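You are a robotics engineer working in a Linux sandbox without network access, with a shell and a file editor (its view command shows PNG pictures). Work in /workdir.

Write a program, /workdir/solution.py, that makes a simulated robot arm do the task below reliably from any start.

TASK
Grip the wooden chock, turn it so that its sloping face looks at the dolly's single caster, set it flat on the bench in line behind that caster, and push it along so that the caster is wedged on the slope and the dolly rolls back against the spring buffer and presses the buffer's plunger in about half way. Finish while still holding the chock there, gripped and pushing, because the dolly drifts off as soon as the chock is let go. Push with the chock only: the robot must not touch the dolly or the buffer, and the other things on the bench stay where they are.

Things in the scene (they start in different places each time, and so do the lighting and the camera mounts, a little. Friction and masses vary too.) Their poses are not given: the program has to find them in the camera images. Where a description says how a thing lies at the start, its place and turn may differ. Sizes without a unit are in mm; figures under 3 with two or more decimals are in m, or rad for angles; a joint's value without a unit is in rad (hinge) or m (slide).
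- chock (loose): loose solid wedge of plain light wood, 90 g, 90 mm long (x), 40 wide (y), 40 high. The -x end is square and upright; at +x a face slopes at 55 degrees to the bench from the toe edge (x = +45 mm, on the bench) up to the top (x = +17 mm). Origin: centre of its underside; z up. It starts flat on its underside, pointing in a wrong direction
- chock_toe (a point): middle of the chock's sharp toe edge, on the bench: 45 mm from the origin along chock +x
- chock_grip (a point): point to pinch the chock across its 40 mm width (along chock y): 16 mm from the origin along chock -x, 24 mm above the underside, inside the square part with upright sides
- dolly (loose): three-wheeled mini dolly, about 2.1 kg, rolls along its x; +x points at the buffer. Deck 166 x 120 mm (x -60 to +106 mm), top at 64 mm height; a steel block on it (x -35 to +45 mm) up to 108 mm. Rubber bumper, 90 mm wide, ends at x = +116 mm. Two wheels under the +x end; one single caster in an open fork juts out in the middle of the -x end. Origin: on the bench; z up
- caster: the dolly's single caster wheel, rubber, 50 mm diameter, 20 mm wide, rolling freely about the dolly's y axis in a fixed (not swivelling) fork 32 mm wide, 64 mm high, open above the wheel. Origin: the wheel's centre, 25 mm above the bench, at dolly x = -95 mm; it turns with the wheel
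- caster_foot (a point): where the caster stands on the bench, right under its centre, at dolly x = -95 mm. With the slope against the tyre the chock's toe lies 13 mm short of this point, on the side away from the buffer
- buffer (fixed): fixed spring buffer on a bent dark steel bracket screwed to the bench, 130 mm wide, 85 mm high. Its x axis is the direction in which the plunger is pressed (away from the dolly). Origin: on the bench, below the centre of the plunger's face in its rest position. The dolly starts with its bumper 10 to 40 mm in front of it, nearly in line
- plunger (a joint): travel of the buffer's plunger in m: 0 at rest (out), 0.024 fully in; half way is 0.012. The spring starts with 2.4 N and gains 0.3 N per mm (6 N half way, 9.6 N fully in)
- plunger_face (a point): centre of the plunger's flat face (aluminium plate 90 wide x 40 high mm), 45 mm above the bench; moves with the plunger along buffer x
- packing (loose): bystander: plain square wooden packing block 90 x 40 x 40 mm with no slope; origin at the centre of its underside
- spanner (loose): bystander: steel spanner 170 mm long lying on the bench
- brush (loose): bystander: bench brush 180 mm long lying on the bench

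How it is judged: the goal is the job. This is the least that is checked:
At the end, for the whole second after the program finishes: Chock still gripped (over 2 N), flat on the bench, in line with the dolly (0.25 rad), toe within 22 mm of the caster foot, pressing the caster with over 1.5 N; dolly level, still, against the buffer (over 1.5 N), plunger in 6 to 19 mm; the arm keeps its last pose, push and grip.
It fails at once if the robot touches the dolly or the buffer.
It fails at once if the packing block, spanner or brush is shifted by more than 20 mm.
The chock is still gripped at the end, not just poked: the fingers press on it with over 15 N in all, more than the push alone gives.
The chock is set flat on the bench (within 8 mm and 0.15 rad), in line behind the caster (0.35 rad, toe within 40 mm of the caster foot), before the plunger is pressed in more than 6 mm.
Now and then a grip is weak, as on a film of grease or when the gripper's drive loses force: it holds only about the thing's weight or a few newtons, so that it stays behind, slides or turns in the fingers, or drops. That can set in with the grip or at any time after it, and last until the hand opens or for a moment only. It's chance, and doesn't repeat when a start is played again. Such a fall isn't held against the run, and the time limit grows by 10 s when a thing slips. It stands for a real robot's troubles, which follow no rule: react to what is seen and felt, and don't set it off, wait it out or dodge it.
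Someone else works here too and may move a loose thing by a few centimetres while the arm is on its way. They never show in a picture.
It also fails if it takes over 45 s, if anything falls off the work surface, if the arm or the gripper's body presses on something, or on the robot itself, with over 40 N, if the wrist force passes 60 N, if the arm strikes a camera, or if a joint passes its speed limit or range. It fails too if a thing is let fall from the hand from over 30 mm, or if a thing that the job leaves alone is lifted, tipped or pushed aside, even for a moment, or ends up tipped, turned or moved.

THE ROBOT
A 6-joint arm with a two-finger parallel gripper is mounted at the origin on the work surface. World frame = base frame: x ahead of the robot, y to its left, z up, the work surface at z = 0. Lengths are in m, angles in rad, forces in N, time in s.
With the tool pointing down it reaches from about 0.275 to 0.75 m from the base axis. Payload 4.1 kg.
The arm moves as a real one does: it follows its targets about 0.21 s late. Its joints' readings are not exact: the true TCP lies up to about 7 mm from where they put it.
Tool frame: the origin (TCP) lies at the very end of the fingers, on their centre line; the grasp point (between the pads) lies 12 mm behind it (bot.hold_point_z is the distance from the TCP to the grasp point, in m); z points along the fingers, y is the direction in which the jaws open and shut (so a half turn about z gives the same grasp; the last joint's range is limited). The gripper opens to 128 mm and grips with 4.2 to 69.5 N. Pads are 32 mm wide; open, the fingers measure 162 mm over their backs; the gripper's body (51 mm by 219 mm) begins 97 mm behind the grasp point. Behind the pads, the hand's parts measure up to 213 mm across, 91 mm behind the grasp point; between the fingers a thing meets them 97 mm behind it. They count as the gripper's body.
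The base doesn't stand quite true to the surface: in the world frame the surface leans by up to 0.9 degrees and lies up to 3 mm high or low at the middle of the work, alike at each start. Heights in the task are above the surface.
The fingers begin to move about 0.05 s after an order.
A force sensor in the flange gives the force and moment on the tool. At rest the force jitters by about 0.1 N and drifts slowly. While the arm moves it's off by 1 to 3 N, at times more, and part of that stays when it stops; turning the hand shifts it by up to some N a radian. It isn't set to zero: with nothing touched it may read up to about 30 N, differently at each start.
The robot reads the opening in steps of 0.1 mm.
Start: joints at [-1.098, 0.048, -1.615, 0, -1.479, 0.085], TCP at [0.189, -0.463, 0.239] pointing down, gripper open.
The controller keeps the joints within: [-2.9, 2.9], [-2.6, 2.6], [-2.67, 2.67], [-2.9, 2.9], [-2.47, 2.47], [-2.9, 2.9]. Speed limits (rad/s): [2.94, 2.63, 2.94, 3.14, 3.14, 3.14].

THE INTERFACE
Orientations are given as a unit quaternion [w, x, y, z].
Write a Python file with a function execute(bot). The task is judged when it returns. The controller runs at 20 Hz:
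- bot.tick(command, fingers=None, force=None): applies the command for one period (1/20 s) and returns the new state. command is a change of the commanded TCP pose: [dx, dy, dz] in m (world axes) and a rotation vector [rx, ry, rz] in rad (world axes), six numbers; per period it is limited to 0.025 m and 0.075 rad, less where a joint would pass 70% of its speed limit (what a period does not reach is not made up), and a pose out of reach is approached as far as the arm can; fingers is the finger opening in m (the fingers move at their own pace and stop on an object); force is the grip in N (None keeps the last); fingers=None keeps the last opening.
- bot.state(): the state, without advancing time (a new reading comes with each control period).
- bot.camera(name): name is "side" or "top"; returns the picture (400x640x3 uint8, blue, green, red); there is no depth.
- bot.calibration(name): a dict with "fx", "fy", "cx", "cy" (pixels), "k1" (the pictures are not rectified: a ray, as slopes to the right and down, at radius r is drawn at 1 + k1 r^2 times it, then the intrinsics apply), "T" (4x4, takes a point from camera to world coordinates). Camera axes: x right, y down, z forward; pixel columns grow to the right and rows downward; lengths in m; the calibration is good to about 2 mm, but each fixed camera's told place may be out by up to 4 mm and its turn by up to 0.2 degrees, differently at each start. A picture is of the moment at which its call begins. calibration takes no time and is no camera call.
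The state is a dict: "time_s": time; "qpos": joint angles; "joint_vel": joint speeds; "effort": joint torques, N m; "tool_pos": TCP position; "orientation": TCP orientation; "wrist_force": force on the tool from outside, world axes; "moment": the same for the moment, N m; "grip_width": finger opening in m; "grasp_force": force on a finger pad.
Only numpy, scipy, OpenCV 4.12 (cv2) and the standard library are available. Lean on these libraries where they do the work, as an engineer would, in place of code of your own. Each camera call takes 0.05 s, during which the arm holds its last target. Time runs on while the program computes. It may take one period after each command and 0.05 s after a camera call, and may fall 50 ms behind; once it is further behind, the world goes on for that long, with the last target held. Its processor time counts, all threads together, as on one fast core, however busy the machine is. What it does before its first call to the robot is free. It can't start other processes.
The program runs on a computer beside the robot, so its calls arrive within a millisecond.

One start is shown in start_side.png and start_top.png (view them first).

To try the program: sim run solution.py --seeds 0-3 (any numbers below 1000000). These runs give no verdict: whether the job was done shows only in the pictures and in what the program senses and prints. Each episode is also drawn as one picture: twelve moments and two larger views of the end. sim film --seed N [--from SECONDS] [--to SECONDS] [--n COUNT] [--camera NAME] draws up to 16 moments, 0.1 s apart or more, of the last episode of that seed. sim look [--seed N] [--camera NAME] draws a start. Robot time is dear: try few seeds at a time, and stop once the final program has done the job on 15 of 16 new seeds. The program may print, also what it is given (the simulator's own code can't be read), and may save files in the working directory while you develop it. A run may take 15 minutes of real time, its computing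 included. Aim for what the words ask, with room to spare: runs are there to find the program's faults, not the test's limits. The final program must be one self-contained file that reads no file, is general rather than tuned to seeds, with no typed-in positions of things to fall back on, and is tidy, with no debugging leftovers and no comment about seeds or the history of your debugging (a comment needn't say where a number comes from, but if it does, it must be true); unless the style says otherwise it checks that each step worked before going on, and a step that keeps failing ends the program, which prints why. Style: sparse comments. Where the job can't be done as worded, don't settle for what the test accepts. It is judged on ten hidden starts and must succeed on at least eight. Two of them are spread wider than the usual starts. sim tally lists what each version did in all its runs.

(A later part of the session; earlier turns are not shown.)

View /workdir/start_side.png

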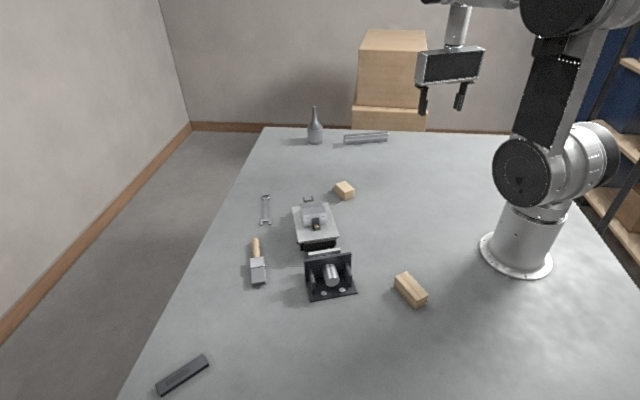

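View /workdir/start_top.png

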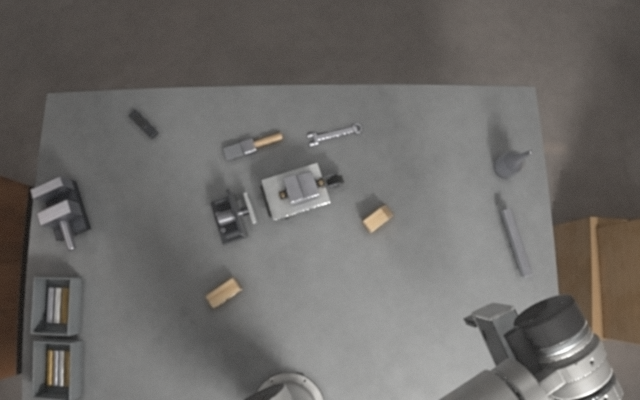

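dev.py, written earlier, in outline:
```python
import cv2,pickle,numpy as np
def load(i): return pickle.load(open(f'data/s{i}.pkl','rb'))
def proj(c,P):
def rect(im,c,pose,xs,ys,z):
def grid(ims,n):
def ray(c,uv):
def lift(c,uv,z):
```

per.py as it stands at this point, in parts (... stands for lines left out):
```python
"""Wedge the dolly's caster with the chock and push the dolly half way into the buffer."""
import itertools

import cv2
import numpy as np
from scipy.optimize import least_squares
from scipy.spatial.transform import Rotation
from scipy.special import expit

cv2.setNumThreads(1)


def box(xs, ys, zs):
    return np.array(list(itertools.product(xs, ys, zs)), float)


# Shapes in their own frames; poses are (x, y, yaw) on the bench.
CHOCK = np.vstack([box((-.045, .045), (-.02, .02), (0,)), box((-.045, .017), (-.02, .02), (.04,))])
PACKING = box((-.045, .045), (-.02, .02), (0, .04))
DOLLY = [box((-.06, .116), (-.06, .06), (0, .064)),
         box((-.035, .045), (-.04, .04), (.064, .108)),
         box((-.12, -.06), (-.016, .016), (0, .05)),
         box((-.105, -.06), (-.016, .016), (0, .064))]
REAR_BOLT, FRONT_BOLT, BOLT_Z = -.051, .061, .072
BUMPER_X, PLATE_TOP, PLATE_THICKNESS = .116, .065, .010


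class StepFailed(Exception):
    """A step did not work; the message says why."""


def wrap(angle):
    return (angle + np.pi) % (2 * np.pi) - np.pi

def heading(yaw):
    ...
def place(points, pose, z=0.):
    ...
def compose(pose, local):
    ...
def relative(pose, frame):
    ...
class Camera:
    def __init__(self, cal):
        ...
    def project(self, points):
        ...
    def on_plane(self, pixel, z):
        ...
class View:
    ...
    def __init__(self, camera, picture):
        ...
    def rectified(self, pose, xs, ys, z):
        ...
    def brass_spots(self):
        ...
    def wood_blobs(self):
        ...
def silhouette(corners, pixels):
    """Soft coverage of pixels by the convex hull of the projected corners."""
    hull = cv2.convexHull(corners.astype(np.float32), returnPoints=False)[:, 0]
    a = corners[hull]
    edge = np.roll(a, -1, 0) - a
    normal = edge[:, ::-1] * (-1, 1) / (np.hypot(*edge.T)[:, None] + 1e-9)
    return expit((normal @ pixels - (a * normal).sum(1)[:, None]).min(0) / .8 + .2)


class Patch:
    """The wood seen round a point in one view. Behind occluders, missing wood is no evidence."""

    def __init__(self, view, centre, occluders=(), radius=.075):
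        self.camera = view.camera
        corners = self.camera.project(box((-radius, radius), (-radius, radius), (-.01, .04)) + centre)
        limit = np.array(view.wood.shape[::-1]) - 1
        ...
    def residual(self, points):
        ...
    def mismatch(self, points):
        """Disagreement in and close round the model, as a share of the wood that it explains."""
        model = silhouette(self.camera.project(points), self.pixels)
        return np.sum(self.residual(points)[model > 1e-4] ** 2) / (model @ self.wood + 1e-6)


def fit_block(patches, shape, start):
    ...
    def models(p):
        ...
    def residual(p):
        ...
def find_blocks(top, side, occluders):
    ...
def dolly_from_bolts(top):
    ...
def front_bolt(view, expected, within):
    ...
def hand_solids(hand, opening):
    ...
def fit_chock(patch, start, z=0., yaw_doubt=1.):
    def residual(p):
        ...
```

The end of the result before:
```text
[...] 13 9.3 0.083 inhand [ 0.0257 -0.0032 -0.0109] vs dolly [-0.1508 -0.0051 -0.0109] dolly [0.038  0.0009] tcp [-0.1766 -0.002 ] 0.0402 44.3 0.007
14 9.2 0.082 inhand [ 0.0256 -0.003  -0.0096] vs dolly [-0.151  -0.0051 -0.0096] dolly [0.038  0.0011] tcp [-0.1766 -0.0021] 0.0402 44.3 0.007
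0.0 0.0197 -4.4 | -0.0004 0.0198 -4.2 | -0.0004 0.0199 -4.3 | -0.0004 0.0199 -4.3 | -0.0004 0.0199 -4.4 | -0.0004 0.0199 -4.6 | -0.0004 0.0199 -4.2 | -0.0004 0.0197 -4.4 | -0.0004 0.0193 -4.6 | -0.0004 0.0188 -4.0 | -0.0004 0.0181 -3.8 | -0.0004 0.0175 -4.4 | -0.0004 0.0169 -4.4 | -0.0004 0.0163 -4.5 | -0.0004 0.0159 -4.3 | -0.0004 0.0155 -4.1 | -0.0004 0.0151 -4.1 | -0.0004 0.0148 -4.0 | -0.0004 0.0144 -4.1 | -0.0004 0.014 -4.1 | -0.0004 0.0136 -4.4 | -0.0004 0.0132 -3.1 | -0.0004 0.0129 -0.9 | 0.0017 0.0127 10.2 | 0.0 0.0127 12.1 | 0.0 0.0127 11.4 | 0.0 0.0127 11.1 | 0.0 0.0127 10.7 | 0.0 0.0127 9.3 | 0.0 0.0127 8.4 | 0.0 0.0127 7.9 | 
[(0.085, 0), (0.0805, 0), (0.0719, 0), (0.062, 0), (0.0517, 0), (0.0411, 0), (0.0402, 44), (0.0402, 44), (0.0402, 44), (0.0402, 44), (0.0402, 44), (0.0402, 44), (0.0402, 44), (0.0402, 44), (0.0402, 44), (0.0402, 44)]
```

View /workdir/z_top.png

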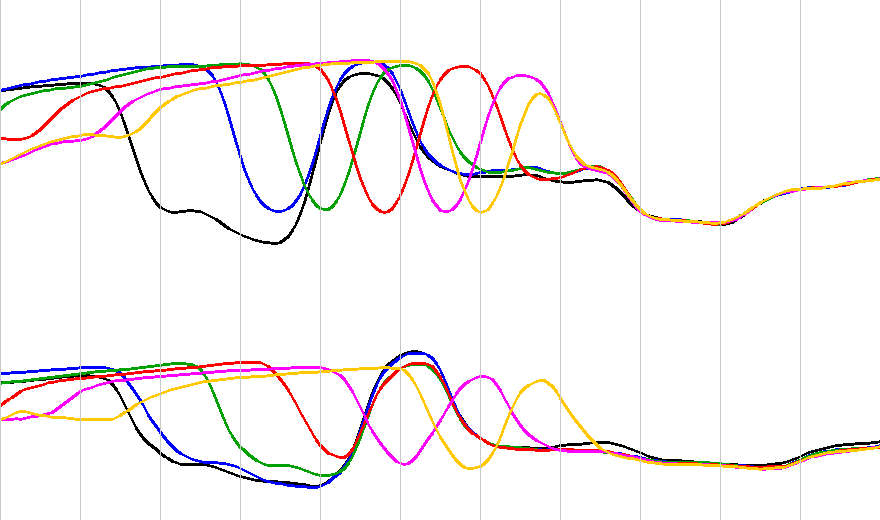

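```bash
cd /workdir; cat > solution.py <<'E'
"""Wedge the dolly's caster with the chock and push the dolly half way into the buffer.

Both cameras survey the bench while the arm is clear of it. After that the arm hides the top
view, so the chock, the dolly and the plunger are followed in the side view.
Poses on the bench are (x, y, yaw); hand poses are (x, y, z, yaw), the tool pointing down.
"""
import itertools

import cv2
import numpy as np
from scipy.ndimage import gaussian_filter1d
from scipy.optimize import least_squares
from scipy.spatial.transform import Rotation
from scipy.special import expit

cv2.setNumThreads(1)


def box(xs, ys, zs):
    return np.array(list(itertools.product(xs, ys, zs)), float)


CHOCK = np.vstack([box((-.045, .045), (-.02, .02), (0,)), box((-.045, .017), (-.02, .02), (.04,))])
PACKING = box((-.045, .045), (-.02, .02), (0, .04))
DOLLY = [box((-.06, .116), (-.06, .06), (0, .064)),
         box((-.035, .045), (-.04, .04), (.064, .108)),
         box((-.12, -.06), (-.016, .016), (0, .05)),
         box((-.105, -.06), (-.016, .016), (0, .064))]
BUFFER = box((0, .11), (-.065, .065), (0, .085))
REAR_BOLT, FRONT_BOLT, BOLT_Z = -.051, .061, .072
DECK_END, BUMPER_END, DECK_Z = .106, .116, .064
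PLATE_THICKNESS, PLATE_TOP = .010, .065
CHOCK_WIDTH, GRIP_X = .040, -.016
WEDGED_X = -.095 - .013 - .045  # chock origin in the dolly's frame, slope against the tyre

PERIOD = .05
GRIP_Z, CARRY_Z, HOVER_Z, CLEAR_Z = .013, .037, .065, .13
GRIP_FORCE, BENCH_FORCE, PUSH_LIMIT = 45., 3., 32.
CARRY_STANDOFF, SET_STANDOFF = .045, .018
HALF_WAY = .012
WRIST_RANGE = 2.7
ATTEMPTS = 5


class StepFailed(Exception):
    """A step did not work; the message says why."""


# ---------------------------------------------------------------- geometry

def wrap(angle):
    return (angle + np.pi) % (2 * np.pi) - np.pi


def heading(yaw):
    return np.array([np.cos(yaw), np.sin(yaw)])


def bearing(vector):
    return np.arctan2(vector[1], vector[0])


def place(points, pose, z=0.):
    c, s = heading(pose[2])
    return np.asarray(points) @ np.array([[c, s, 0], [-s, c, 0], [0, 0, 1]]) + (pose[0], pose[1], z)


def compose(frame, local):
    return np.array([*place((local[0], local[1], 0), frame)[:2], frame[2] + local[2]])


def relative(pose, frame):
    xy = place((pose[0] - frame[0], pose[1] - frame[1], 0), (0, 0, -frame[2]))[:2]
    return np.array([*xy, wrap(pose[2] - frame[2])])


def fingers(opening, margin=0.):
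    inner, outer = opening / 2 - margin, opening / 2 + .017 + margin
    return [box((-.016 - margin, .016 + margin), (s * inner, s * outer), (-margin, .11)) for s in (-1, 1)]


def clearance(solids, poses, obstacles):
    """Least distance, seen from above, between the solids at any of the poses and the obstacles."""
    outline = np.vstack([box(np.linspace(s[:, 0].min(), s[:, 0].max(), 5),
                             np.linspace(s[:, 1].min(), s[:, 1].max(), 3), (0,)) for s in solids])
    points = np.vstack([place(outline, pose) for pose in poses])
    least = np.inf
    for solid, pose in obstacles:
        local = place(points - (pose[0], pose[1], 0), (0, 0, -pose[2]))[:, :2]
        outside = np.maximum(np.maximum(solid.min(0)[:2] - local, local - solid.max(0)[:2]), 0)
        least = min(least, np.hypot(*outside.T).min())
    return least


# ---------------------------------------------------------------- vision

class Camera:
    def __init__(self, cal):
        self.K = np.array([[cal['fx'], 0, cal['cx']], [0, cal['fy'], cal['cy']], [0, 0, 1]])
        self.k1 = cal['k1']
        self.R = np.array(cal['T'])[:3, :3]
        self.origin = np.array(cal['T'])[:3, 3]

    def project(self, points):
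        q = (np.asarray(points) - self.origin) @ self.R
        s = q[..., :2] / q[..., 2:]
        s = s * (1 + self.k1 * (s * s).sum(-1, keepdims=True))
        return s * self.K.diagonal()[:2] + self.K[:2, 2]

    def on_plane(self, pixel, z):
        s = cv2.undistortPoints(np.array([[pixel]], float), self.K, np.array([self.k1, 0, 0, 0]))
        ray = self.R @ np.append(s, 1)
        return (self.origin + ray * (z - self.origin[2]) / ray[2])[:2]


class View:
    """One picture, with the colour channels that show wood and brass against the grey bench."""

    def __init__(self, camera, picture):
        self.camera = camera
        picture = picture.astype(np.float32)
        self.grey = cv2.transform(picture, np.full((1, 3), 1 / 3))
        level = cv2.GaussianBlur(self.grey, (0, 0), 1.) + 3
        warm = picture[..., 2] - picture[..., 0]
        tint = np.median((warm / level)[150:350:4, 200:450:4])
        self.warm = warm - tint * level
        self.wood = self.warm / level

    def rectified(self, pose, xs, ys, z):
        grid = np.stack(np.broadcast_arrays(xs[None, :], ys[:, None], z), -1)
        pixels = self.camera.project(place(grid, pose)).astype(np.float32)
        return cv2.remap(self.grey, pixels, None, cv2.INTER_CUBIC)

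    def profile(self, pose, xs, z, half_width=.028):
        """Brightness along the pose's x axis, averaged across it."""
        rows = self.rectified(pose, xs, np.linspace(-half_width, half_width, 25), z)
        return gaussian_filter1d(rows.mean(0), .001 / (xs[1] - xs[0]), mode='nearest')

    def brass_spots(self):
        """Small isolated warm spots, as (x, y) at bolt height and strength."""
        warm = cv2.GaussianBlur(self.warm, (0, 0), 1.)
        ring = np.ones((11, 11), np.uint8)
        ring[1:-1, 1:-1] = 0
        rise = warm - cv2.dilate(warm, ring)
        peaks = (warm == cv2.dilate(warm, np.ones((7, 7)))) & (rise > 3) & (rise > .3 * warm)
        spots = []
        for v, u in np.argwhere(peaks[5:-5, 5:-5]) + 5:
            m = cv2.moments(np.maximum(warm[v - 4:v + 5, u - 4:u + 5] - warm[v, u] + .6 * rise[v, u], 0))
            pixel = (u - 4 + m['m10'] / m['m00'], v - 4 + m['m01'] / m['m00'])
            spots.append((self.camera.on_plane(pixel, BOLT_Z), rise[v, u]))
        return spots

    def wood_blobs(self):
        """Bench positions of wood-coloured patches of about a block's size, near the robot."""
        mask = cv2.morphologyEx((self.wood > .25).astype(np.uint8), cv2.MORPH_OPEN, np.ones((3, 3)))
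        _, _, stats, centres = cv2.connectedComponentsWithStats(mask)
        found = [self.camera.on_plane(c, .02) for c, area in zip(centres, stats[:, 4]) if 50 < area < 1500]
        return [p for p in found if p[0] > 0 and .2 < np.hypot(*p) < .9]


def silhouette(corners, pixels):
    """Soft coverage of the pixels by the convex hull of the projected corners."""
    hull = corners[cv2.convexHull(corners.astype(np.float32), returnPoints=False)[:, 0]]
    edge = np.roll(hull, -1, 0) - hull
    normal = edge[:, ::-1] * (-1, 1) / (np.hypot(*edge.T)[:, None] + 1e-9)
    inside = (normal @ pixels - (hull * normal).sum(1)[:, None]).min(0)
    return expit(inside / .8 + .2)


class Patch:
    """The wood seen round a point in one view. Behind occluders, missing wood is no evidence."""

    def __init__(self, view, xy, occluders=(), z=0.):
        self.camera = view.camera
        corners = self.camera.project(box((-.075, .075), (-.075, .075), (-.01, .04)) + (*xy, z))
        limit = np.array(view.wood.shape[::-1]) - 1
        (u0, v0), (u1, v1) = np.clip([corners.min(0), corners.max(0)], 0, limit).astype(int)
        v, u = np.mgrid[v0:v1 + 1, u0:u1 + 1].reshape(2, -1)
        self.pixels = np.array([u, v], float)
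        self.hidden = np.zeros(len(u), bool)
        for solid in occluders:
            self.hidden |= silhouette(self.camera.project(solid), self.pixels) > .2
        wood = view.wood[v, u]
        strong = wood[wood > .25]
        self.wood = np.clip(wood / (np.median(strong) if len(strong) else 1), 0, 1)

    def residual(self, points):
        error = silhouette(self.camera.project(points), self.pixels) - self.wood
        return np.where(self.hidden, np.minimum(error, 0), error)

    def mismatch(self, points):
        """Disagreement in and close round the model, as a share of the wood that it explains."""
        model = silhouette(self.camera.project(points), self.pixels)
        return (np.sum(self.residual(points)[model > 1e-4] ** 2) + 2) / (model @ self.wood + 1e-6)


def fit_block(patches, shape, start):
    """Cost, pose and mismatch of a block in a top and a side patch, which may be a little offset."""
    def models(p):
        points = place(shape, p)
        return zip(patches, (points, points + (p[3], p[4], 0)))

    def residual(p):
        return np.concatenate([*(patch.residual(m) for patch, m in models(p)), p[3:] / .005])

    fit = least_squares(residual, [*start, 0, 0], x_scale=[.003, .003, .1, .003, .003],
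                        method='lm', ftol=1e-2, max_nfev=60)
    return fit.cost, fit.x[:3], max(patch.mismatch(m) for patch, m in models(fit.x))


def fit_chock(side, start, occluders, z=0., yaw_doubt=1.):
    """Pose and mismatch of the chock at a known height, from the side view alone."""
    patch = Patch(side, start[:2], occluders, z)

    def residual(p):
        return np.append(patch.residual(place(CHOCK, p, z)), (p - start) / (.03, .03, yaw_doubt))

    fit = least_squares(residual, start, x_scale=[.003, .003, .1], method='lm', ftol=1e-3, max_nfev=40)
    return fit.x, patch.mismatch(place(CHOCK, fit.x, z))


def find_blocks(top, side, occluders):
    """Pose of the most wedge-like wooden block, and the poses of the other wooden things."""
    things, wedges = [], []
    for xy in top.wood_blobs():
        patches = [Patch(top, xy), Patch(side, xy, occluders)]
        wood = patches[0].pixels[:, patches[0].wood > .5]
        axis = np.linalg.eigh(np.cov(wood))[1][:, 1]
        yaw = bearing(top.camera.on_plane(wood.mean(1) + axis, .02) - top.camera.on_plane(wood.mean(1), .02))
        square_cost = fit_block(patches, PACKING, (*xy, yaw))[0]
        cost, pose, mismatch = min((fit_block(patches, CHOCK, (*xy, yaw + turn)) for turn in (0, np.pi)),
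                                   key=lambda fit: fit[0])
        if mismatch < .15 and cost < square_cost + 5:
            wedges.append((cost - square_cost, len(things), pose))
        things.append(np.array([*xy, yaw]))
    if not wedges:
        raise StepFailed('no chock lying flat on the bench is in sight')
    _, index, pose = min(wedges)
    del things[index]
    return pose, things


def find_dolly(top):
    """The dolly's pose from its two brass bolts; the black caster tells rear from front."""
    best, best_contrast = None, 1.4
    spots = [xy for xy, _ in top.brass_spots() if np.hypot(*xy) < .95]
    for rear, front in itertools.permutations(spots, 2):
        if abs(np.linalg.norm(front - rear) - (FRONT_BOLT - REAR_BOLT)) > .006:
            continue
        pose = compose((*(front + rear) / 2, bearing(front - rear)), (-(FRONT_BOLT + REAR_BOLT) / 2, 0, 0))
        caster = top.rectified(pose, np.linspace(-.11, -.085, 6), np.linspace(-.005, .005, 3), .045)
        deck = top.rectified(pose, np.linspace(.08, .1, 5), np.linspace(-.045, .045, 9), DECK_Z)
        if deck.mean() / caster.mean() > best_contrast:
            best, best_contrast = pose, deck.mean() / caster.mean()
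    if best is None:
        raise StepFailed('the dolly is not in sight')
    return best


def follow_dolly(side, dolly):
    """The dolly's pose, shifted to where the side view shows its front bolt."""
    expected = compose(dolly, (FRONT_BOLT, 0, 0))[:2]
    near = [(strength / (np.linalg.norm(xy - expected) + .02), *xy) for xy, strength in side.brass_spots()
            if np.linalg.norm(xy - expected) < .08]
    if not near:
        raise StepFailed('lost sight of the dolly')
    return dolly + (*(max(near)[1:] - expected), 0)


def realign_dolly(side, dolly):
    """The dolly's pose, turned about its front bolt to fit the front edge of its deck."""
    bolt = compose(dolly, (FRONT_BOLT, 0, 0))
    poses = [compose(bolt + (0, 0, turn), (-FRONT_BOLT, 0, 0)) for turn in np.linspace(-.4, .4, 41)]
    xs = DECK_END + np.arange(-.007, .008, .001)
    return min(poses, key=lambda pose: np.gradient(side.profile(pose, xs, DECK_Z, .04)).min())


def find_plate(top, side, dolly):
    """Pose of the plunger's face; the top of its plate is a bright bar ahead of the bumper."""
    xs, reach = np.arange(-.01, .085, .001), 9
    best, best_contrast = None, 4.
    for turn in np.linspace(-.3, .3, 25):
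        frame = compose(dolly, (BUMPER_END, 0, turn))
        bars = [np.minimum(p[reach:-reach] - p[:-2 * reach], p[reach:-reach] - p[2 * reach:]).clip(0)
                for p in (view.profile(frame, xs, PLATE_TOP) for view in (top, side))]
        contrast = np.sqrt(bars[0] * bars[1])
        if contrast.max() > best_contrast:
            best = compose(frame, (xs[reach + contrast.argmax()] - PLATE_THICKNESS / 2, 0, 0))
            best_contrast = contrast.max()
    if best is None:
        raise StepFailed("the buffer's plate is not in sight")
    return compose(best, (plate_edge(side, best, 0.), 0, 0))


def plate_edge(side, plate, expected):
    """How far along the plate's frame the side view shows its face, near an expected distance."""
    xs = expected + np.arange(-.008, .0081, .00025)
    slope = np.gradient(side.profile(plate, xs, PLATE_TOP))
    return np.average(xs, weights=(slope - .6 * slope.max()).clip(0) + 1e-9)


# ---------------------------------------------------------------- motion

class Arm:
    def __init__(self, bot):
        self.bot = bot
        self.holding = False
        self.target = np.zeros(4)
        self.target = self.pose()

    def pose(self):
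        state = self.bot.state()
        yaw = bearing(Rotation.from_quat(np.roll(state['orientation'], -1)).apply((1, 0, 0)))
        return np.array([*state['tool_pos'], self.target[3] + wrap(yaw - self.target[3])])

    def force(self):
        """Wrist force in the hand's frame, in which the sensor's offset stays nearly constant."""
        return place(self.bot.state()['wrist_force'], (0, 0, -self.pose()[3]))

    def opening(self):
        return self.bot.state()['grip_width']

    def on_chock(self):
        return abs(self.opening() - CHOCK_WIDTH) < .003

    def wrist_angle(self, xy, yaw):
        here = self.pose()
        return self.bot.state()['qpos'][5] + bearing(xy) - bearing(here) - (yaw - here[3])

    def step(self, change=(0, 0, 0, 0), **grip):
        self.target = self.target + change
        state = self.bot.tick([*change[:3], 0, 0, change[3]], **grip)
        if self.holding and not (self.on_chock() and state['grasp_force'] > GRIP_FORCE / 2):
            raise StepFailed(f"the grip failed ({self.opening() * 1e3:.0f} mm, {state['grasp_force']:.0f} N)")

    def wait(self, seconds):
        for _ in range(round(seconds / PERIOD)):
            self.step()

    def halt(self):
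        """Take back the part of the command that the arm has not yet followed."""
        while np.abs(error := self.pose() - self.target).max() > .02:
            self.step(error * .02 / np.abs(error).max())
        self.step(error)

    def move(self, goal, speed=.35, limit=18., settle=True):
        change, unloaded = np.asarray(goal) - self.target, self.force()
        seconds = np.pi / 2 * max(np.linalg.norm(change[:3]) / (1.3 * speed), abs(change[3]) / 1.4)
        progress = (1 - np.cos(np.linspace(0, np.pi, int(np.hypot(seconds, .25) / PERIOD) + 2))) / 2
        for share in [*np.diff(progress), *[0] * (7 if settle else 0)]:
            self.step(change * share)
            if np.linalg.norm(self.force() - unloaded) > limit:
                self.halt()
                raise StepFailed('the hand met an obstacle')

    def travel(self, *goals, **options):
        """Move through free space and make sure of arriving."""
        for goal in goals[:-1]:
            self.move(goal, settle=False, **options)
        for _ in range(2):
            self.move(goals[-1], **options)
            if np.all(np.abs(self.pose() - self.target) < (.005, .005, .005, .04)):
                return
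            self.wait(.3)
            self.target = self.pose()
        raise StepFailed('the arm could not reach its goal')

    def touch_down(self, expected, lowest):
        """Lower the hand until it feels the bench. Returns the unloaded vertical force, or None."""
        recent = [self.force()[2]]
        while self.pose()[2] > lowest:
            speed = .035 if self.target[2] > expected + .005 else .007
            self.step((0, 0, -speed * PERIOD, 0))
            unloaded = np.median(recent[-10:])
            if self.force()[2] - unloaded > 3.5:
                self.step((0, 0, self.pose()[2] + .0004 - self.target[2], 0))
                return unloaded
            recent.append(self.force()[2])
        self.halt()
        return None

    def set_fingers(self, opening):
        self.holding = False
        self.step(fingers=opening, force=GRIP_FORCE)
        for _ in range(24):
            before = self.opening()
            self.wait(2 * PERIOD)
            if abs(self.opening() - before) < .0005:
                return


# ---------------------------------------------------------------- the job

class Job:
    def __init__(self, bot):
        self.bot, self.arm = bot, Arm(bot)
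        self.cameras = {name: Camera(bot.calibration(name)) for name in ('top', 'side')}
        self.home = self.arm.pose()
        self.dolly = self.plate = self.chock = None
        self.bystanders = []
        self.flip = 0.  # hand yaw minus chock yaw
        self.in_hand = None

    def look(self, name):
        return View(self.cameras[name], self.bot.camera(name))

    def hand_frame(self, hand=None):
        """The hand on the bench's plane, its x axis towards the chock's toe."""
        x, y, _, yaw = self.arm.pose() if hand is None else hand
        return np.array([x, y, yaw - self.flip])

    def hand_for(self, chock, z):
        """The hand pose that puts the held chock at a given pose."""
        x, y, yaw = compose(chock, relative((0, 0, 0), self.in_hand))
        return np.array([x, y, z, yaw + self.flip])

    def behind_caster(self, standoff, near_yaw):
        pose = compose(self.dolly, (WEDGED_X - standoff, 0, 0))
        return np.array([*pose[:2], near_yaw + wrap(pose[2] - near_yaw)])

    def obstacles(self):
        return [*((solid, self.dolly) for solid in DOLLY), (BUFFER, self.plate),
                *((PACKING, pose) for pose in self.bystanders)]

    def occluders(self):
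        hand = [*fingers(self.arm.opening(), .004), box((-.03, .03), (-.114, .114), (.098, .2))]
        return ([place(solid, self.hand_frame(), self.arm.pose()[2]) for solid in hand]
                + [place(solid, self.dolly) for solid in DOLLY])

    def survey(self):
        here = self.arm.pose()
        if np.linalg.norm(here[:3] - self.home[:3]) > .02:
            yaw = here[3] + bearing(self.home) - bearing(here)
            self.arm.travel((*here[:2], max(here[2], CLEAR_Z), here[3]), (*self.home[:3], yaw))
        top, side = self.look('top'), self.look('side')
        self.dolly = find_dolly(top)
        if self.plate is None:
            # Make the cameras agree on the bolt; the side one is the less sure along its line of sight.
            disagreement = (self.dolly - follow_dolly(side, self.dolly))[:2]
            top.camera.origin[:2] -= disagreement * (.5, .2)
            side.camera.origin[:2] += disagreement * (.5, .8)
            self.dolly = find_dolly(top)
            self.plate = find_plate(top, side, self.dolly)
        self.chock, self.bystanders = find_blocks(top, side, self.occluders())

    def watch(self):
        """A side view, with the dolly's pose brought up to date."""
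        side = self.look('side')
        dolly = follow_dolly(side, self.dolly)
        if np.linalg.norm(dolly - self.dolly) > .004:
            turned = realign_dolly(side, dolly)
            if abs(turned[2] - dolly[2]) > .07:
                dolly = turned
        self.dolly = dolly
        return side

    def chock_stayed(self):
        """Look for the loose chock under the hand; if it is elsewhere, note where."""
        side, occluders = self.watch(), self.occluders()
        starts = [self.chock] + [np.array([*xy, self.chock[2]]) for xy in side.wood_blobs()
                                 if np.linalg.norm(xy - self.chock[:2]) < .1]
        pose, mismatch = min((fit_chock(side, start, occluders) for start in starts), key=lambda fit: fit[1])
        shift = relative(pose, self.chock)
        if mismatch > .1 or abs(shift[2]) > .8:
            self.survey()
            return False
        if np.hypot(*shift[:2]) < .007 and abs(shift[2]) < .25:
            return True
        self.chock = pose
        return False

    def see_held_chock(self, side, height=0.):
        """The chock's pose in the hand's frame, as seen."""
        hand = self.hand_frame()
        pose, mismatch = fit_chock(side, compose(hand, self.in_hand), self.occluders(), height, .02)
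        if mismatch > .22:
            raise StepFailed('the chock is not where the hand should hold it')
        self.chock = pose
        return np.array([*relative(pose, hand)[:2], 0])

    def plan_grip(self):
        """Hand position, yaw and opening for the grip, leaving the wrist room to turn the chock."""
        grip = compose(self.chock, (GRIP_X, 0, 0))
        goal = compose(self.behind_caster(CARRY_STANDOFF, grip[2]), (GRIP_X, 0, 0))
        now = self.arm.target[3]
        flips = np.pi * (np.round((now - grip[2]) / np.pi) + np.arange(-2, 3))
        self.flip = min(flips, key=lambda flip: abs(grip[2] + flip - now) + 100 * sum(
            max(abs(self.arm.wrist_angle(p[:2], p[2] + flip)) - WRIST_RANGE, 0) for p in (grip, goal)))
        for opening in (.095, .085, .075, .066):
            room = clearance(fingers(opening), [grip], self.obstacles())
            if room > .018:
                break
        if room < .005:
            raise StepFailed('there is no room for the fingers round the chock')
        return grip[:2], grip[2] + self.flip, opening

    def pick(self):
        arm = self.arm
        if self.chock is None:
            self.survey()
        for _ in range(5):
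            xy, yaw, opening = self.plan_grip()
            arm.step(fingers=opening)
            here, way = arm.target, []
            if np.linalg.norm(xy - here[:2]) > .06 or abs(yaw - here[3]) > .6:
                way = [(*xy, CLEAR_Z, yaw)]
                if here[2] < CLEAR_Z:
                    way.insert(0, (*here[:2], CLEAR_Z, here[3]))
            arm.travel(*way, (*xy, HOVER_Z, yaw))
            if self.chock_stayed() and self.plan_grip()[2] >= opening:
                break
        else:
            raise StepFailed('the chock keeps turning up elsewhere')
        arm.move((*xy, GRIP_Z, yaw), speed=.06, limit=7.)
        arm.set_fingers(0.)
        arm.holding = True
        self.in_hand = np.array([-GRIP_X, 0, 0])
        arm.step()
        self.in_hand = self.see_held_chock(self.watch())

    def in_line(self):
        along, across, yaw = relative(compose(self.hand_frame(), self.in_hand), self.dolly)
        return -.04 < along - WEDGED_X < .01 and abs(across) < .007 and abs(yaw) < .08

    def plan_carry(self, start):
        """Chock poses that lead round the obstacles, at carrying height, to behind the caster."""
        goal = self.behind_caster(CARRY_STANDOFF, start[2])
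        solids = [CHOCK, *(finger + (GRIP_X, 0, 0) for finger in fingers(CHOCK_WIDTH))]
        obstacles = self.obstacles()
        wanted = min(.025, .9 * clearance(solids, [start, goal], obstacles))
        routes = [[start, goal]]
        for radius, angle, share in itertools.product((.05, .1, .2), np.arange(8) * np.pi / 4, (0, .5, 1)):
            via = (start + goal) / 2 + (*radius * heading(angle), (share - .5) * (goal[2] - start[2]))
            if .3 < np.hypot(*via[:2]) < .73:
                routes.append([start, via, goal])
        for route in routes:
            poses = np.vstack([np.linspace(a, b, 20) for a, b in zip(route, route[1:])])
            if clearance(solids, poses, obstacles) > wanted:
                return route[1:]
        raise StepFailed('there is no clear way to the caster')

    def carry(self):
        """Lift the chock a little, so that a drop leaves it upright, and take it behind the caster."""
        arm = self.arm
        lifted = arm.target + (0, 0, CARRY_Z - GRIP_Z, 0)
        if clearance([CHOCK], [self.chock], [(DOLLY[2], self.dolly)]) < .01:
            lifted[:2] -= .03 * heading(self.dolly[2])
        arm.move(lifted, speed=.1)
        if np.linalg.norm(self.see_held_chock(self.watch(), CARRY_Z - GRIP_Z) - self.in_hand) > .009:
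            raise StepFailed('the chock did not rise with the hand')
        self.in_hand = np.array([-GRIP_X, 0, 0])
        route = self.plan_carry(compose(self.hand_frame(arm.target), self.in_hand))
        arm.travel(*(self.hand_for(pose, CARRY_Z) for pose in route), speed=.22)
        self.in_hand = self.see_held_chock(self.watch(), CARRY_Z - GRIP_Z)
        self.check_grip_place()
        arm.travel(self.hand_for(self.behind_caster(SET_STANDOFF, self.hand_frame()[2]), CARRY_Z), speed=.1)

    def check_grip_place(self):
        if not (.002 < self.in_hand[0] < .045 and abs(self.in_hand[1]) < .018):
            raise StepFailed('the chock has shifted in the fingers')

    def set_down(self):
        """Rest the chock on the bench. Returns the unloaded vertical force."""
        unloaded = self.arm.touch_down(GRIP_Z, GRIP_Z - .006)
        if unloaded is None or self.arm.pose()[2] > GRIP_Z + .006:
            raise StepFailed('the chock does not sit flat on the bench')
        self.arm.wait(.15)
        self.in_hand = self.see_held_chock(self.watch())
        self.check_grip_place()
        return unloaded

    def plunger_travel(self, side):
        """Travel of the plunger; while the bumper is short of it, minus the gap."""
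        bumper = relative(compose(self.dolly, (BUMPER_END, 0, 0)), self.plate)[0]
        return plate_edge(side, self.plate, bumper) if bumper > .003 else bumper

    def push(self, unloaded):
        arm = self.arm
        start, pushing_from = arm.force(), arm.target[2]
        steady = 0
        for _ in range(60):
            side = self.watch()
            if abs(self.see_held_chock(side)[0] - self.in_hand[0]) > .008:
                raise StepFailed('the chock slid in the fingers')
            along, across, _ = relative(self.chock, self.dolly)
            travel = self.plunger_travel(side)
            free_run = max(WEDGED_X - along - .003, 0)
            short = HALF_WAY - travel
            steady = steady + 1 if abs(short) < .002 and free_run < .004 else 0
            if steady > 4:
                return travel
            # The lag counts as motion still to come, less the little that is the arm's give under load.
            lag = relative(self.hand_frame(arm.target), self.hand_frame())[0]
            lag -= np.clip(lag, 0, .002)
            advance = 0 if steady else np.clip(.5 * (short + free_run - lag), -.002, .006)
            sideways = np.clip(-.25 * across, -.001, .001) if free_run > .004 else 0
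            stride = place((advance, sideways, 0), (0, 0, self.dolly[2]))[:2] / 3
            for _ in range(3):
                force = arm.force()
                if np.linalg.norm((force - start)[:2]) > PUSH_LIMIT:
                    arm.halt()
                    raise StepFailed('the push is blocked')
                z = arm.target[2] + 8e-6 * (force[2] - unloaded - BENCH_FORCE)
                arm.step((*stride, np.clip(z, pushing_from - .003, pushing_from + .003) - arm.target[2], 0))
        raise StepFailed('the plunger does not settle half way in')

    def let_go(self):
        """Unload the spring, leave the chock on the bench and lift the open hand clear."""
        arm = self.arm
        gripped, arm.holding = arm.holding, False
        if gripped:
            self.chock = compose(self.hand_frame(), self.in_hand)
            arm.halt()
            pressed = relative(compose(self.dolly, (BUMPER_END, 0, 0)), self.plate)[0]
            if pressed > -.003 and arm.target[2] < GRIP_Z + .01:
                arm.move(arm.target - (*(pressed + .008) * heading(self.dolly[2]), 0, 0), .03, limit=40.)
                self.chock = compose(self.hand_frame(), self.in_hand)
            if arm.on_chock():
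                arm.wait(.2)
                arm.touch_down(GRIP_Z, GRIP_Z + .001)
            arm.set_fingers(.07)
        if arm.target[2] < HOVER_Z:
            arm.move((*arm.target[:2], HOVER_Z, arm.target[3]), speed=.12, limit=np.inf)
        if gripped:
            self.chock_stayed()

    def attempt(self):
        self.let_go()
        self.pick()
        if not self.in_line():
            self.carry()
        return self.push(self.set_down())


def execute(bot):
    job = Job(bot)
    for attempt in range(1, ATTEMPTS + 1):
        try:
            travel = job.attempt()
        except StepFailed as failure:
            print(f"attempt {attempt} failed at {bot.state()['time_s']:.1f} s: {failure}")
        else:
            print(f'done: holding the chock with the plunger in by {travel * 1e3:.1f} mm')
            return
    job.arm.holding = False
    job.arm.halt()
    print('giving up: too many failed attempts')
E
cat > t6.py <<'E'
from dev import *
from solution import *
import sys,glob
rng=np.random.default_rng(0);o=[]
for f in sorted(glob.glob('data/s*.pkl'),key=lambda f:int(f[6:-4])):
    d=pickle.load(open(f,'rb'))
    top,side=[View(Camera(d['cal'][n]),d[n][0]) for n in('top','side')]
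    D=find_dolly(top);dis=(D-follow_dolly(side,D))[:2];side.camera.origin[:2]+=dis
    P=find_plate(top,side,D);occ=[place(s,D) for s in DOLLY];C,oth=find_blocks(top,side,occ)
    ry=[wrap(realign_dolly(side,compose(compose(D,(FRONT_BOLT,0,t)),(-FRONT_BOLT,0,0)))[2]-D[2]) for t in(0,.21)]
    E=[]
    for k in range(6):
        xy=min(side.wood_blobs(),key=lambda p:np.linalg.norm(p-C[:2]))
        p,m=fit_chock(side,np.array([*xy,C[2]+rng.uniform(-.6,.6)]),occ);E.append([*relative(p,C),m])
    fl=fit_chock(side,C+(0,0,np.pi),occ)[1]
    print(f[5:-4],D,dis,'plate',relative(P,D)-(.116,0,0),'C',C,np.round(ry,2),np.abs(E).max(0).round(3),round(fl,3))
E
python3 t6.py
```

```text
s0 [0.6007 0.0968 1.1653] [ 0.0065 -0.0033] plate [ 0.0134 -0.0003 -0.025 ] C [ 0.4765 -0.2361 -2.6326] [0.02 0.01] [0.    0.    0.086 0.021] 0.11
s1 [ 0.6808 -0.0341  1.6581] [-0.0022  0.0025] plate [0.0293 0.0015 0.05  ] C [ 0.5654 -0.2846  1.2178] [0.   0.01] [0.    0.    0.046 0.029] 0.111
s2 [0.5375 0.1085 1.7421] [-0.0007 -0.0044] plate [0.0211 0.0005 0.025 ] C [ 0.4048 -0.4063  1.1097] [-0.04 -0.03] [0.005 0.    0.034 0.037] 0.087
s3 [ 0.562  -0.0351  1.6415] [ 0.0015 -0.002 ] plate [0.0355 0.0009 0.025 ] C [ 0.5189 -0.2607  5.3178] [0.02 0.01] [0.003 0.003 0.022 0.023] 0.103
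s4 [ 0.5409 -0.0042  1.6127] [-0.0021 -0.0052] plate [0.0193 0.0005 0.025 ] C [ 0.5952 -0.228   5.298 ] [0.06 0.05] [0.    0.    0.015 0.024] 0.078
s5 [0.6007 0.0146 1.0384] [-0.0002 -0.0024] plate [0.0377 0.0009 0.025 ] C [ 0.505  -0.3794  0.0648] [0.   0.01] [0.002 0.001 0.035 0.026] 0.081
s6 [0.562  0.0374 1.8858] [-0.0014 -0.0036] plate [0.009 0.    0.   ] C [ 0.5152 -0.3701  2.9732] [ 0.   -0.01] [0.001 0.    0.167 0.045] 0.1
s7 [ 0.4225 -0.0118  1.4768] [-0.0027 -0.0025] plate [ 0.03 -0.    0.  ] C [ 0.5808 -0.3152  4.8654] [0.04 0.03] [0.002 0.003 0.099 0.046] 0.143
s8 [0.4722 0.0566 1.6926] [0.0022 0.0043] plate [0.014  0.0004 0.025 ] C [ 0.4004 -0.401   5.2039] [0.04 0.03] [0.004 0.005 0.111 0.035] 0.112
s9 [0.588  0.0861 1.6266] [ 0.0044 -0.007 ] plate [ 0.017 -0.     0.   ] C [ 0.3601 -0.3473  0.5652] [0.02 0.03] [0.005 0.001 0.014 0.03 ] 0.078
s10 [0.6347 0.0685 1.3251] [ 0.0034 -0.0089] plate [ 0.0238 -0.0006 -0.025 ] C [ 0.4582 -0.1786  0.9708] [0.02 0.01] [0.    0.003 0.014 0.023] 0.076
s11 [0.4766 0.0114 1.5903] [-0.0078  0.0019] plate [0.0337 0.0008 0.025 ] C [ 0.5905 -0.3517 -2.3479] [0.02 0.01] [0.    0.003 0.028 0.03 ] 0.099
```

```bash
cd /workdir; python3 - <<'E'
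s=open('solution.py').read()
s=s.replace("abs(turned[2] - dolly[2]) > .07","abs(turned[2] - dolly[2]) > .1")
s=s.replace("""            side = self.watch()
            if abs(self.see_held""","""            side = self.look('side')
            self.dolly = follow_dolly(side, self.dolly)
            if abs(self.see_held""")
s=s.replace("""        starts = [self.chock] + [np.array([*xy, self.chock[2]]) for xy in side.wood_blobs()
                                 if np.linalg.norm(xy - self.chock[:2]) < .1]
""","""        places = [xy for xy in (self.chock[:2], *side.wood_blobs()) if np.linalg.norm(xy - self.chock[:2]) < .1]
        starts = [np.array([*xy, self.chock[2] + turn]) for xy in places for turn in (0, np.pi)]
""")
open('solution.py','w').write(s)
E
cat > trace.py <<'E'

np.set_printoptions(precision=4,suppress=True,linewidth=200)
def _tr(cls,name,fmt):
    f=getattr(cls,name)
    def g(self,*a,**k):
        r=f(self,*a,**k);m=fmt(self,r)
        if m is not None:print(f"{self.bot.state()['time_s']:.1f} {name} {m}")
        return r
    setattr(cls,name,g)
_tr(Job,'survey',lambda s,r:f"D {s.dolly} C {s.chock} gap {relative(s.plate,s.dolly)[0]-.116:.4f}")
_tr(Job,'chock_stayed',lambda s,r:f"{r} {s.chock}")
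_tr(Job,'pick',lambda s,r:f"{s.in_hand}")
_tr(Job,'carry',lambda s,r:f"{s.in_hand}")
_tr(Job,'set_down',lambda s,r:f"{s.in_hand} z {s.arm.pose()[2]:.4f} {relative(s.chock,s.dolly)}")
_tr(Job,'push',lambda s,r:f"rel {relative(s.chock,s.dolly)} inhand {relative(s.chock,s.hand_frame())} bolt-travel {relative(compose(s.dolly,(.116,0,0)),s.plate)[0]:.4f} dF {s.arm.force()-s._f0} z {s.arm.pose()[2]:.4f} maxmis {max(_mis):.3f}")
_c=Job.set_down
def _sd(s):
    s._f0=s.arm.force();return _c(s)
Job.set_down=_sd
_mis=[];_fc=fit_chock
def fit_chock(*a):
    r=_fc(*a)
    if len(a)>3:_mis.append(r[1])
    return r
E
cat > go.sh <<'E'
cat solution.py $2 trace.py logw.py > run.py; sim run run.py --seeds $1 | sed 's/peaks (forces.*limit)://'
E
sh go.sh 0-3
```

```text
seed 0: ran (21.94 s, 0.14 s of it while the program computed)
   {'wrist_N': 15.13, 'joint_speed': 0.47}
  printed:
    0.2 survey D [0.5974 0.0974 1.1653] C [ 0.4732 -0.2355 -2.6325] gap 0.0134
    3.0 chock_stayed True [ 0.4732 -0.2355 -2.6325]
    5.1 pick [0.0172 0.0087 0.    ]
    attempt 1 failed at 6.8 s: the grip failed (40 mm, 8 N)
    9.3 chock_stayed False [ 0.4762 -0.1944 -3.1685]
    10.0 chock_stayed True [ 0.4762 -0.1944 -3.1685]
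    12.1 pick [ 0.0173 -0.0008  0.    ]
    16.3 carry [ 0.0276 -0.0062  0.    ]
    17.9 set_down [ 0.0297 -0.0064  0.    ] z 0.0135 [-0.1688 -0.0003  0.0035]
    20.5 push rel [-0.1521  0.0012  0.0017] inhand [ 0.0321 -0.0064  0.002 ] bolt-travel 0.0116 dF [13.4931 -0.8836  3.1865] z 0.0133 maxmis 0.124
    done: holding the chock with the plunger in by 11.6 mm
    log 498289 t 20.5417
seed 1: ran (31.12 s, 0.12 s of it while the program computed)
   {'wrist_N': 13.93, 'joint_speed': 0.46}
  printed:
    0.2 survey D [ 0.6818 -0.0346  1.6581] C [ 0.5664 -0.2851  1.2183] gap 0.0293
    2.5 chock_stayed True [ 0.5664 -0.2851  1.2183]
    4.6 pick [ 0.0169 -0.0051  0.    ]
    7.5 carry [ 0.0211 -0.0044  0.    ]
    9.3 set_down [ 0.0128 -0.0058  0.    ] z 0.0120 [-0.1796 -0.0017 -0.0195]
    attempt 1 failed at 21.3 s: the plunger does not settle half way in
    24.4 chock_stayed True [ 0.6951 -0.1692  1.6577]
    25.1 chock_stayed True [ 0.6951 -0.1692  1.6577]
    27.2 pick [ 0.0167 -0.005   0.    ]
    27.7 set_down [ 0.0163 -0.0054  0.    ] z 0.0132 [-0.1638 -0.0063 -0.016 ]
    29.7 push rel [-0.157  -0.0039 -0.0155] inhand [ 0.0163 -0.005  -0.0135] bolt-travel 0.0120 dF [13.0352  0.7919  1.2783] z 0.0133 maxmis 0.128
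    done: holding the chock with the plunger in by 12.1 mm
    log 690470 t 29.725
seed 2: ran (15.24 s, 0.14 s of it while the program computed)
   {'wrist_N': 14.07, 'joint_speed': 0.56}; upsets: ['chock was moved 19 mm at 1.0 s']
  printed:
    0.2 survey D [0.5379 0.1093 1.7421] C [ 0.4052 -0.4054  1.11  ] gap 0.0211
    2.0 chock_stayed False [ 0.423  -0.4097  1.1054]
    2.8 chock_stayed True [ 0.423  -0.4097  1.1054]
    4.9 pick [ 0.0133 -0.0146  0.    ]
    8.9 carry [ 0.0118 -0.011   0.    ]
    10.8 set_down [ 0.0126 -0.0111  0.    ] z 0.0119 [-0.1702 -0.0004  0.0169]
    13.8 push rel [-0.1513  0.0005  0.0149] inhand [ 0.011  -0.0095  0.0155] bolt-travel 0.0117 dF [11.3351  0.7708  2.2214] z 0.0123 maxmis 0.150
    done: holding the chock with the plunger in by 12.4 mm
    log 396545 t 13.8417
seed 3: ran (16.92 s, 0.17 s of it while the program computed)
   {'wrist_N': 12.37, 'joint_speed': 0.43}; upsets: ['chock was moved 25 mm at 1.1 s']
  printed:
    0.3 survey D [ 0.5613 -0.0347  1.6415] C [ 0.5181 -0.2603  5.32  ] gap 0.0355
    2.5 chock_stayed False [ 0.505  -0.2422  5.3032]
    3.3 chock_stayed True [ 0.505  -0.2422  5.3032]
    5.4 pick [ 0.0184 -0.0033  0.    ]
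    10.4 carry [ 0.0162 -0.0065  0.    ]
    12.1 set_down [ 0.0143 -0.0061  0.    ] z 0.0129 [-0.173   0.0003 -0.0219]
    15.5 push rel [-0.1543  0.0001 -0.02  ] inhand [ 0.0136 -0.0051 -0.0192] bolt-travel 0.0111 dF [-12.1856  -1.605    2.6893] z 0.0137 maxmis 0.148
    done: holding the chock with the plunger in by 12.2 mm
    log 671470 t 15.5167
seed 0 drawn, picture: /workdir/pics/film_18_0.png
seed 1 drawn, picture: /workdir/pics/film_18_1.png
seed 2 drawn, picture: /workdir/pics/film_18_2.png
seed 3 drawn, picture: /workdir/pics/film_18_3.png
4 run
```

```bash
cd /workdir; cat > t7.py <<'E'
from dev import *
import sys
r=pickle.load(open(f'data/r_{sys.argv[1]}.pkl','rb'));o=[]
P=[p for p in r['pics'] if p[0]=='side']
for t in map(float,sys.argv[2].split(',')):
    _,st,im=min(P,key=lambda p:abs(p[1]['time_s']-t));c=proj(r['cal']['side'],st['tool_pos']+(0,.08,0))
    x=cv2.resize(cv2.getRectSubPix(im,(110,110),tuple(c.round())),(440,440),interpolation=cv2.INTER_CUBIC)
    x=np.clip(x*(130/np.median(x)),0,255).astype('u1');cv2.putText(x,f"{st['time_s']:.1f}",(5,20),0,.7,(0,255,255),2);o.append(x)
cv2.imwrite('z_top.png',grid(o,4))
E
cat > t8.py <<'E'
from dev import *
import sys
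r=pickle.load(open(f'data/r_{sys.argv[1]}.pkl','rb'));a,b,n=map(float,sys.argv[2:5])
for l in [l for l in r['log'] if a<=l[3]['time_s']<=b][::int(n)]:
    s=l[3];print(round(s['time_s'],2),l[0][:3]*1e3,s['tool_pos'],s['wrist_force'].round(1),round(s['grip_width'],4),round(s['grasp_force'],1))
E
python3 t8.py 498289 6.4 8.2 2; python3 t8.py 690470 8 15 5; python3 t7.py 690470 4.6,6.7,9.3,10.5,12,21,27.7,29.7
```

View /workdir/z_top.png

```text
6.44 [ 0.4012  2.0012 -0.    ] [ 0.4877 -0.2222  0.0364] [ -6.2   2.5 -19.1] 0.0399 44.8
6.54 [ 0.4659  2.3239 -0.    ] [ 0.4882 -0.219   0.0365] [ -6.4   2.6 -18.7] 0.0399 44.8
6.64 [ 0.5248  2.6174 -0.    ] [ 0.4889 -0.2152  0.0365] [ -5.6   3.5 -18.5] 0.0399 44.8
6.74 [ 0.577   2.8781 -0.    ] [ 0.4898 -0.2107  0.0365] [ -6.    4.4 -18.4] 0.0399 44.8
6.84 [ 0.622   3.1025 -0.    ] [ 0.4908 -0.2056  0.0365] [ -4.9   5.1 -18.2] 0.04 7.6
6.94 [-0.3073 -1.0235 -0.0624] [ 0.4919 -0.2002  0.0365] [ -4.7   6.4 -18.5] 0.0399 45.0
7.04 [-0.4882 -0.4461 -0.1917] [ 0.4924 -0.197   0.0366] [ -4.3   6.9 -18.5] 0.0399 45.0
7.14 [0. 0. 0.] [ 0.4926 -0.1968  0.0366] [ -4.4   6.7 -18.3] 0.0399 45.0
7.24 [0. 0. 0.] [ 0.4925 -0.1968  0.0364] [ -3.9   7.  -19. ] 0.0399 45.0
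7.34 [ 0.    0.   -1.75] [ 0.4923 -0.1969  0.0364] [ -4.1   6.5 -19. ] 0.0399 45.0
7.44 [ 0.    0.   -1.75] [ 0.4926 -0.197   0.0362] [ -4.3   6.6 -18.9] 0.0399 45.0
7.54 [ 0.    0.   -1.75] [ 0.4932 -0.1973  0.035 ] [ -3.8   7.4 -18.4] 0.0399 45.0
7.64 [ 0.    0.   -1.75] [ 0.493  -0.1972  0.0318] [ -4.    7.  -18.5] 0.0399 45.0
7.74 [ 0.    0.   -1.75] [ 0.4924 -0.1971  0.0276] [ -4.2   7.3 -18.4] 0.0399 45.0
7.84 [ 0.    0.   -1.75] [ 0.4921 -0.197   0.0237] [ -4.    7.  -18.1] 0.0399 45.0
7.94 [0.     0.     5.7309] [ 0.493  -0.1972  0.0213] [-2.1  9.5 -2.5] 0.0399 45.0
8.04 [0. 0. 0.] [ 0.493  -0.1973  0.0201] [ -3.6   7.  -16.9] 0.0444 0.0
8.14 [0. 0. 0.] [ 0.492  -0.197   0.0203] [ -4.4   7.  -17.5] 0.0625 0.0
8.03 [ 0.    0.   -1.75] [ 0.6943 -0.2263  0.0242] [ -0.2 -10.6  -5.2] 0.0401 44.5
8.28 [ 0.    0.   -0.35] [ 0.6941 -0.2263  0.0175] [ -0.7 -11.   -5.5] 0.0401 44.5
8.53 [ 0.    0.   -0.35] [ 0.6947 -0.2265  0.0161] [ -0.3 -10.8  -5.3] 0.0401 44.5
8.78 [ 0.    0.   -0.35] [ 0.6945 -0.2264  0.0139] [ -0.2 -10.7  -5.5] 0.0401 44.5
9.03 [ 0.    0.   -0.35] [ 0.6945 -0.2263  0.0122] [ -0.1 -11.6  -2.7] 0.0401 44.5
9.28 [0. 0. 0.] [ 0.6947 -0.2263  0.012 ] [ -1.7 -10.9   5.1] 0.0401 44.5
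9.68 [-0.3082  1.9807  0.0255] [ 0.694  -0.2224  0.0121] [  0.7 -12.1  -1.4] 0.0401 44.5
10.03 [-0.1659  1.9931 -0.0245] [ 0.6921 -0.2117  0.0123] [  0.1 -11.5  -4.6] 0.0401 44.5
10.32 [-0.1687  1.9929 -0.0192] [ 0.6916 -0.2035  0.0125] [  0.4 -13.7  -5.2] 0.0401 44.5
10.68 [-0.1743  1.9924 -0.0286] [ 0.6906 -0.1926  0.0125] [ -0.1 -13.5  -5.2] 0.0401 44.5
11.03 [-0.1743  1.9924 -0.0133] [ 0.6897 -0.1821  0.0124] [  0.4 -13.2  -4.3] 0.0401 44.5
11.32 [-0.1743  1.9924 -0.0141] [ 0.689  -0.1735  0.0124] [  0.2 -20.3  -2.6] 0.0401 44.5
11.68 [-0.0989  1.1304 -0.0172] [ 0.6887 -0.1658  0.0127] [  1.6 -23.   -4.4] 0.0401 44.5
12.03 [ 0.      0.     -0.0142] [ 0.6884 -0.1608  0.0127] [  2.4 -24.1  -4. ] 0.0401 44.5
12.32 [ 0.0049 -0.056  -0.0108] [ 0.6883 -0.1602  0.0127] [  2.2 -24.3  -3.4] 0.0401 44.5
12.68 [ 0.004  -0.046  -0.0099] [ 0.6883 -0.1602  0.0127] [  2.2 -24.3  -3.3] 0.0401 44.5
13.03 [ 0.0052 -0.0596 -0.0106] [ 0.6883 -0.1602  0.0127] [  1.9 -24.3  -3.3] 0.0401 44.5
13.32 [ 0.0063 -0.0723 -0.0104] [ 0.6883 -0.1602  0.0127] [  2.  -24.3  -3.5] 0.0401 44.5
13.68 [ 0.0016 -0.0187 -0.0093] [ 0.6883 -0.1602  0.0127] [  1.8 -24.4  -3.3] 0.0401 44.5
14.03 [-0.0006  0.0071 -0.0095] [ 0.6883 -0.1602  0.0127] [  2.1 -24.5  -3.5] 0.0401 44.5
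14.32 [ 0.0004 -0.005  -0.0113] [ 0.6883 -0.1602  0.0127] [  1.7 -24.2  -3.4] 0.0401 44.5
14.68 [-0.0049  0.0555 -0.0115] [ 0.6883 -0.1602  0.0127] [  1.7 -24.3  -3.7] 0.0401 44.5
```

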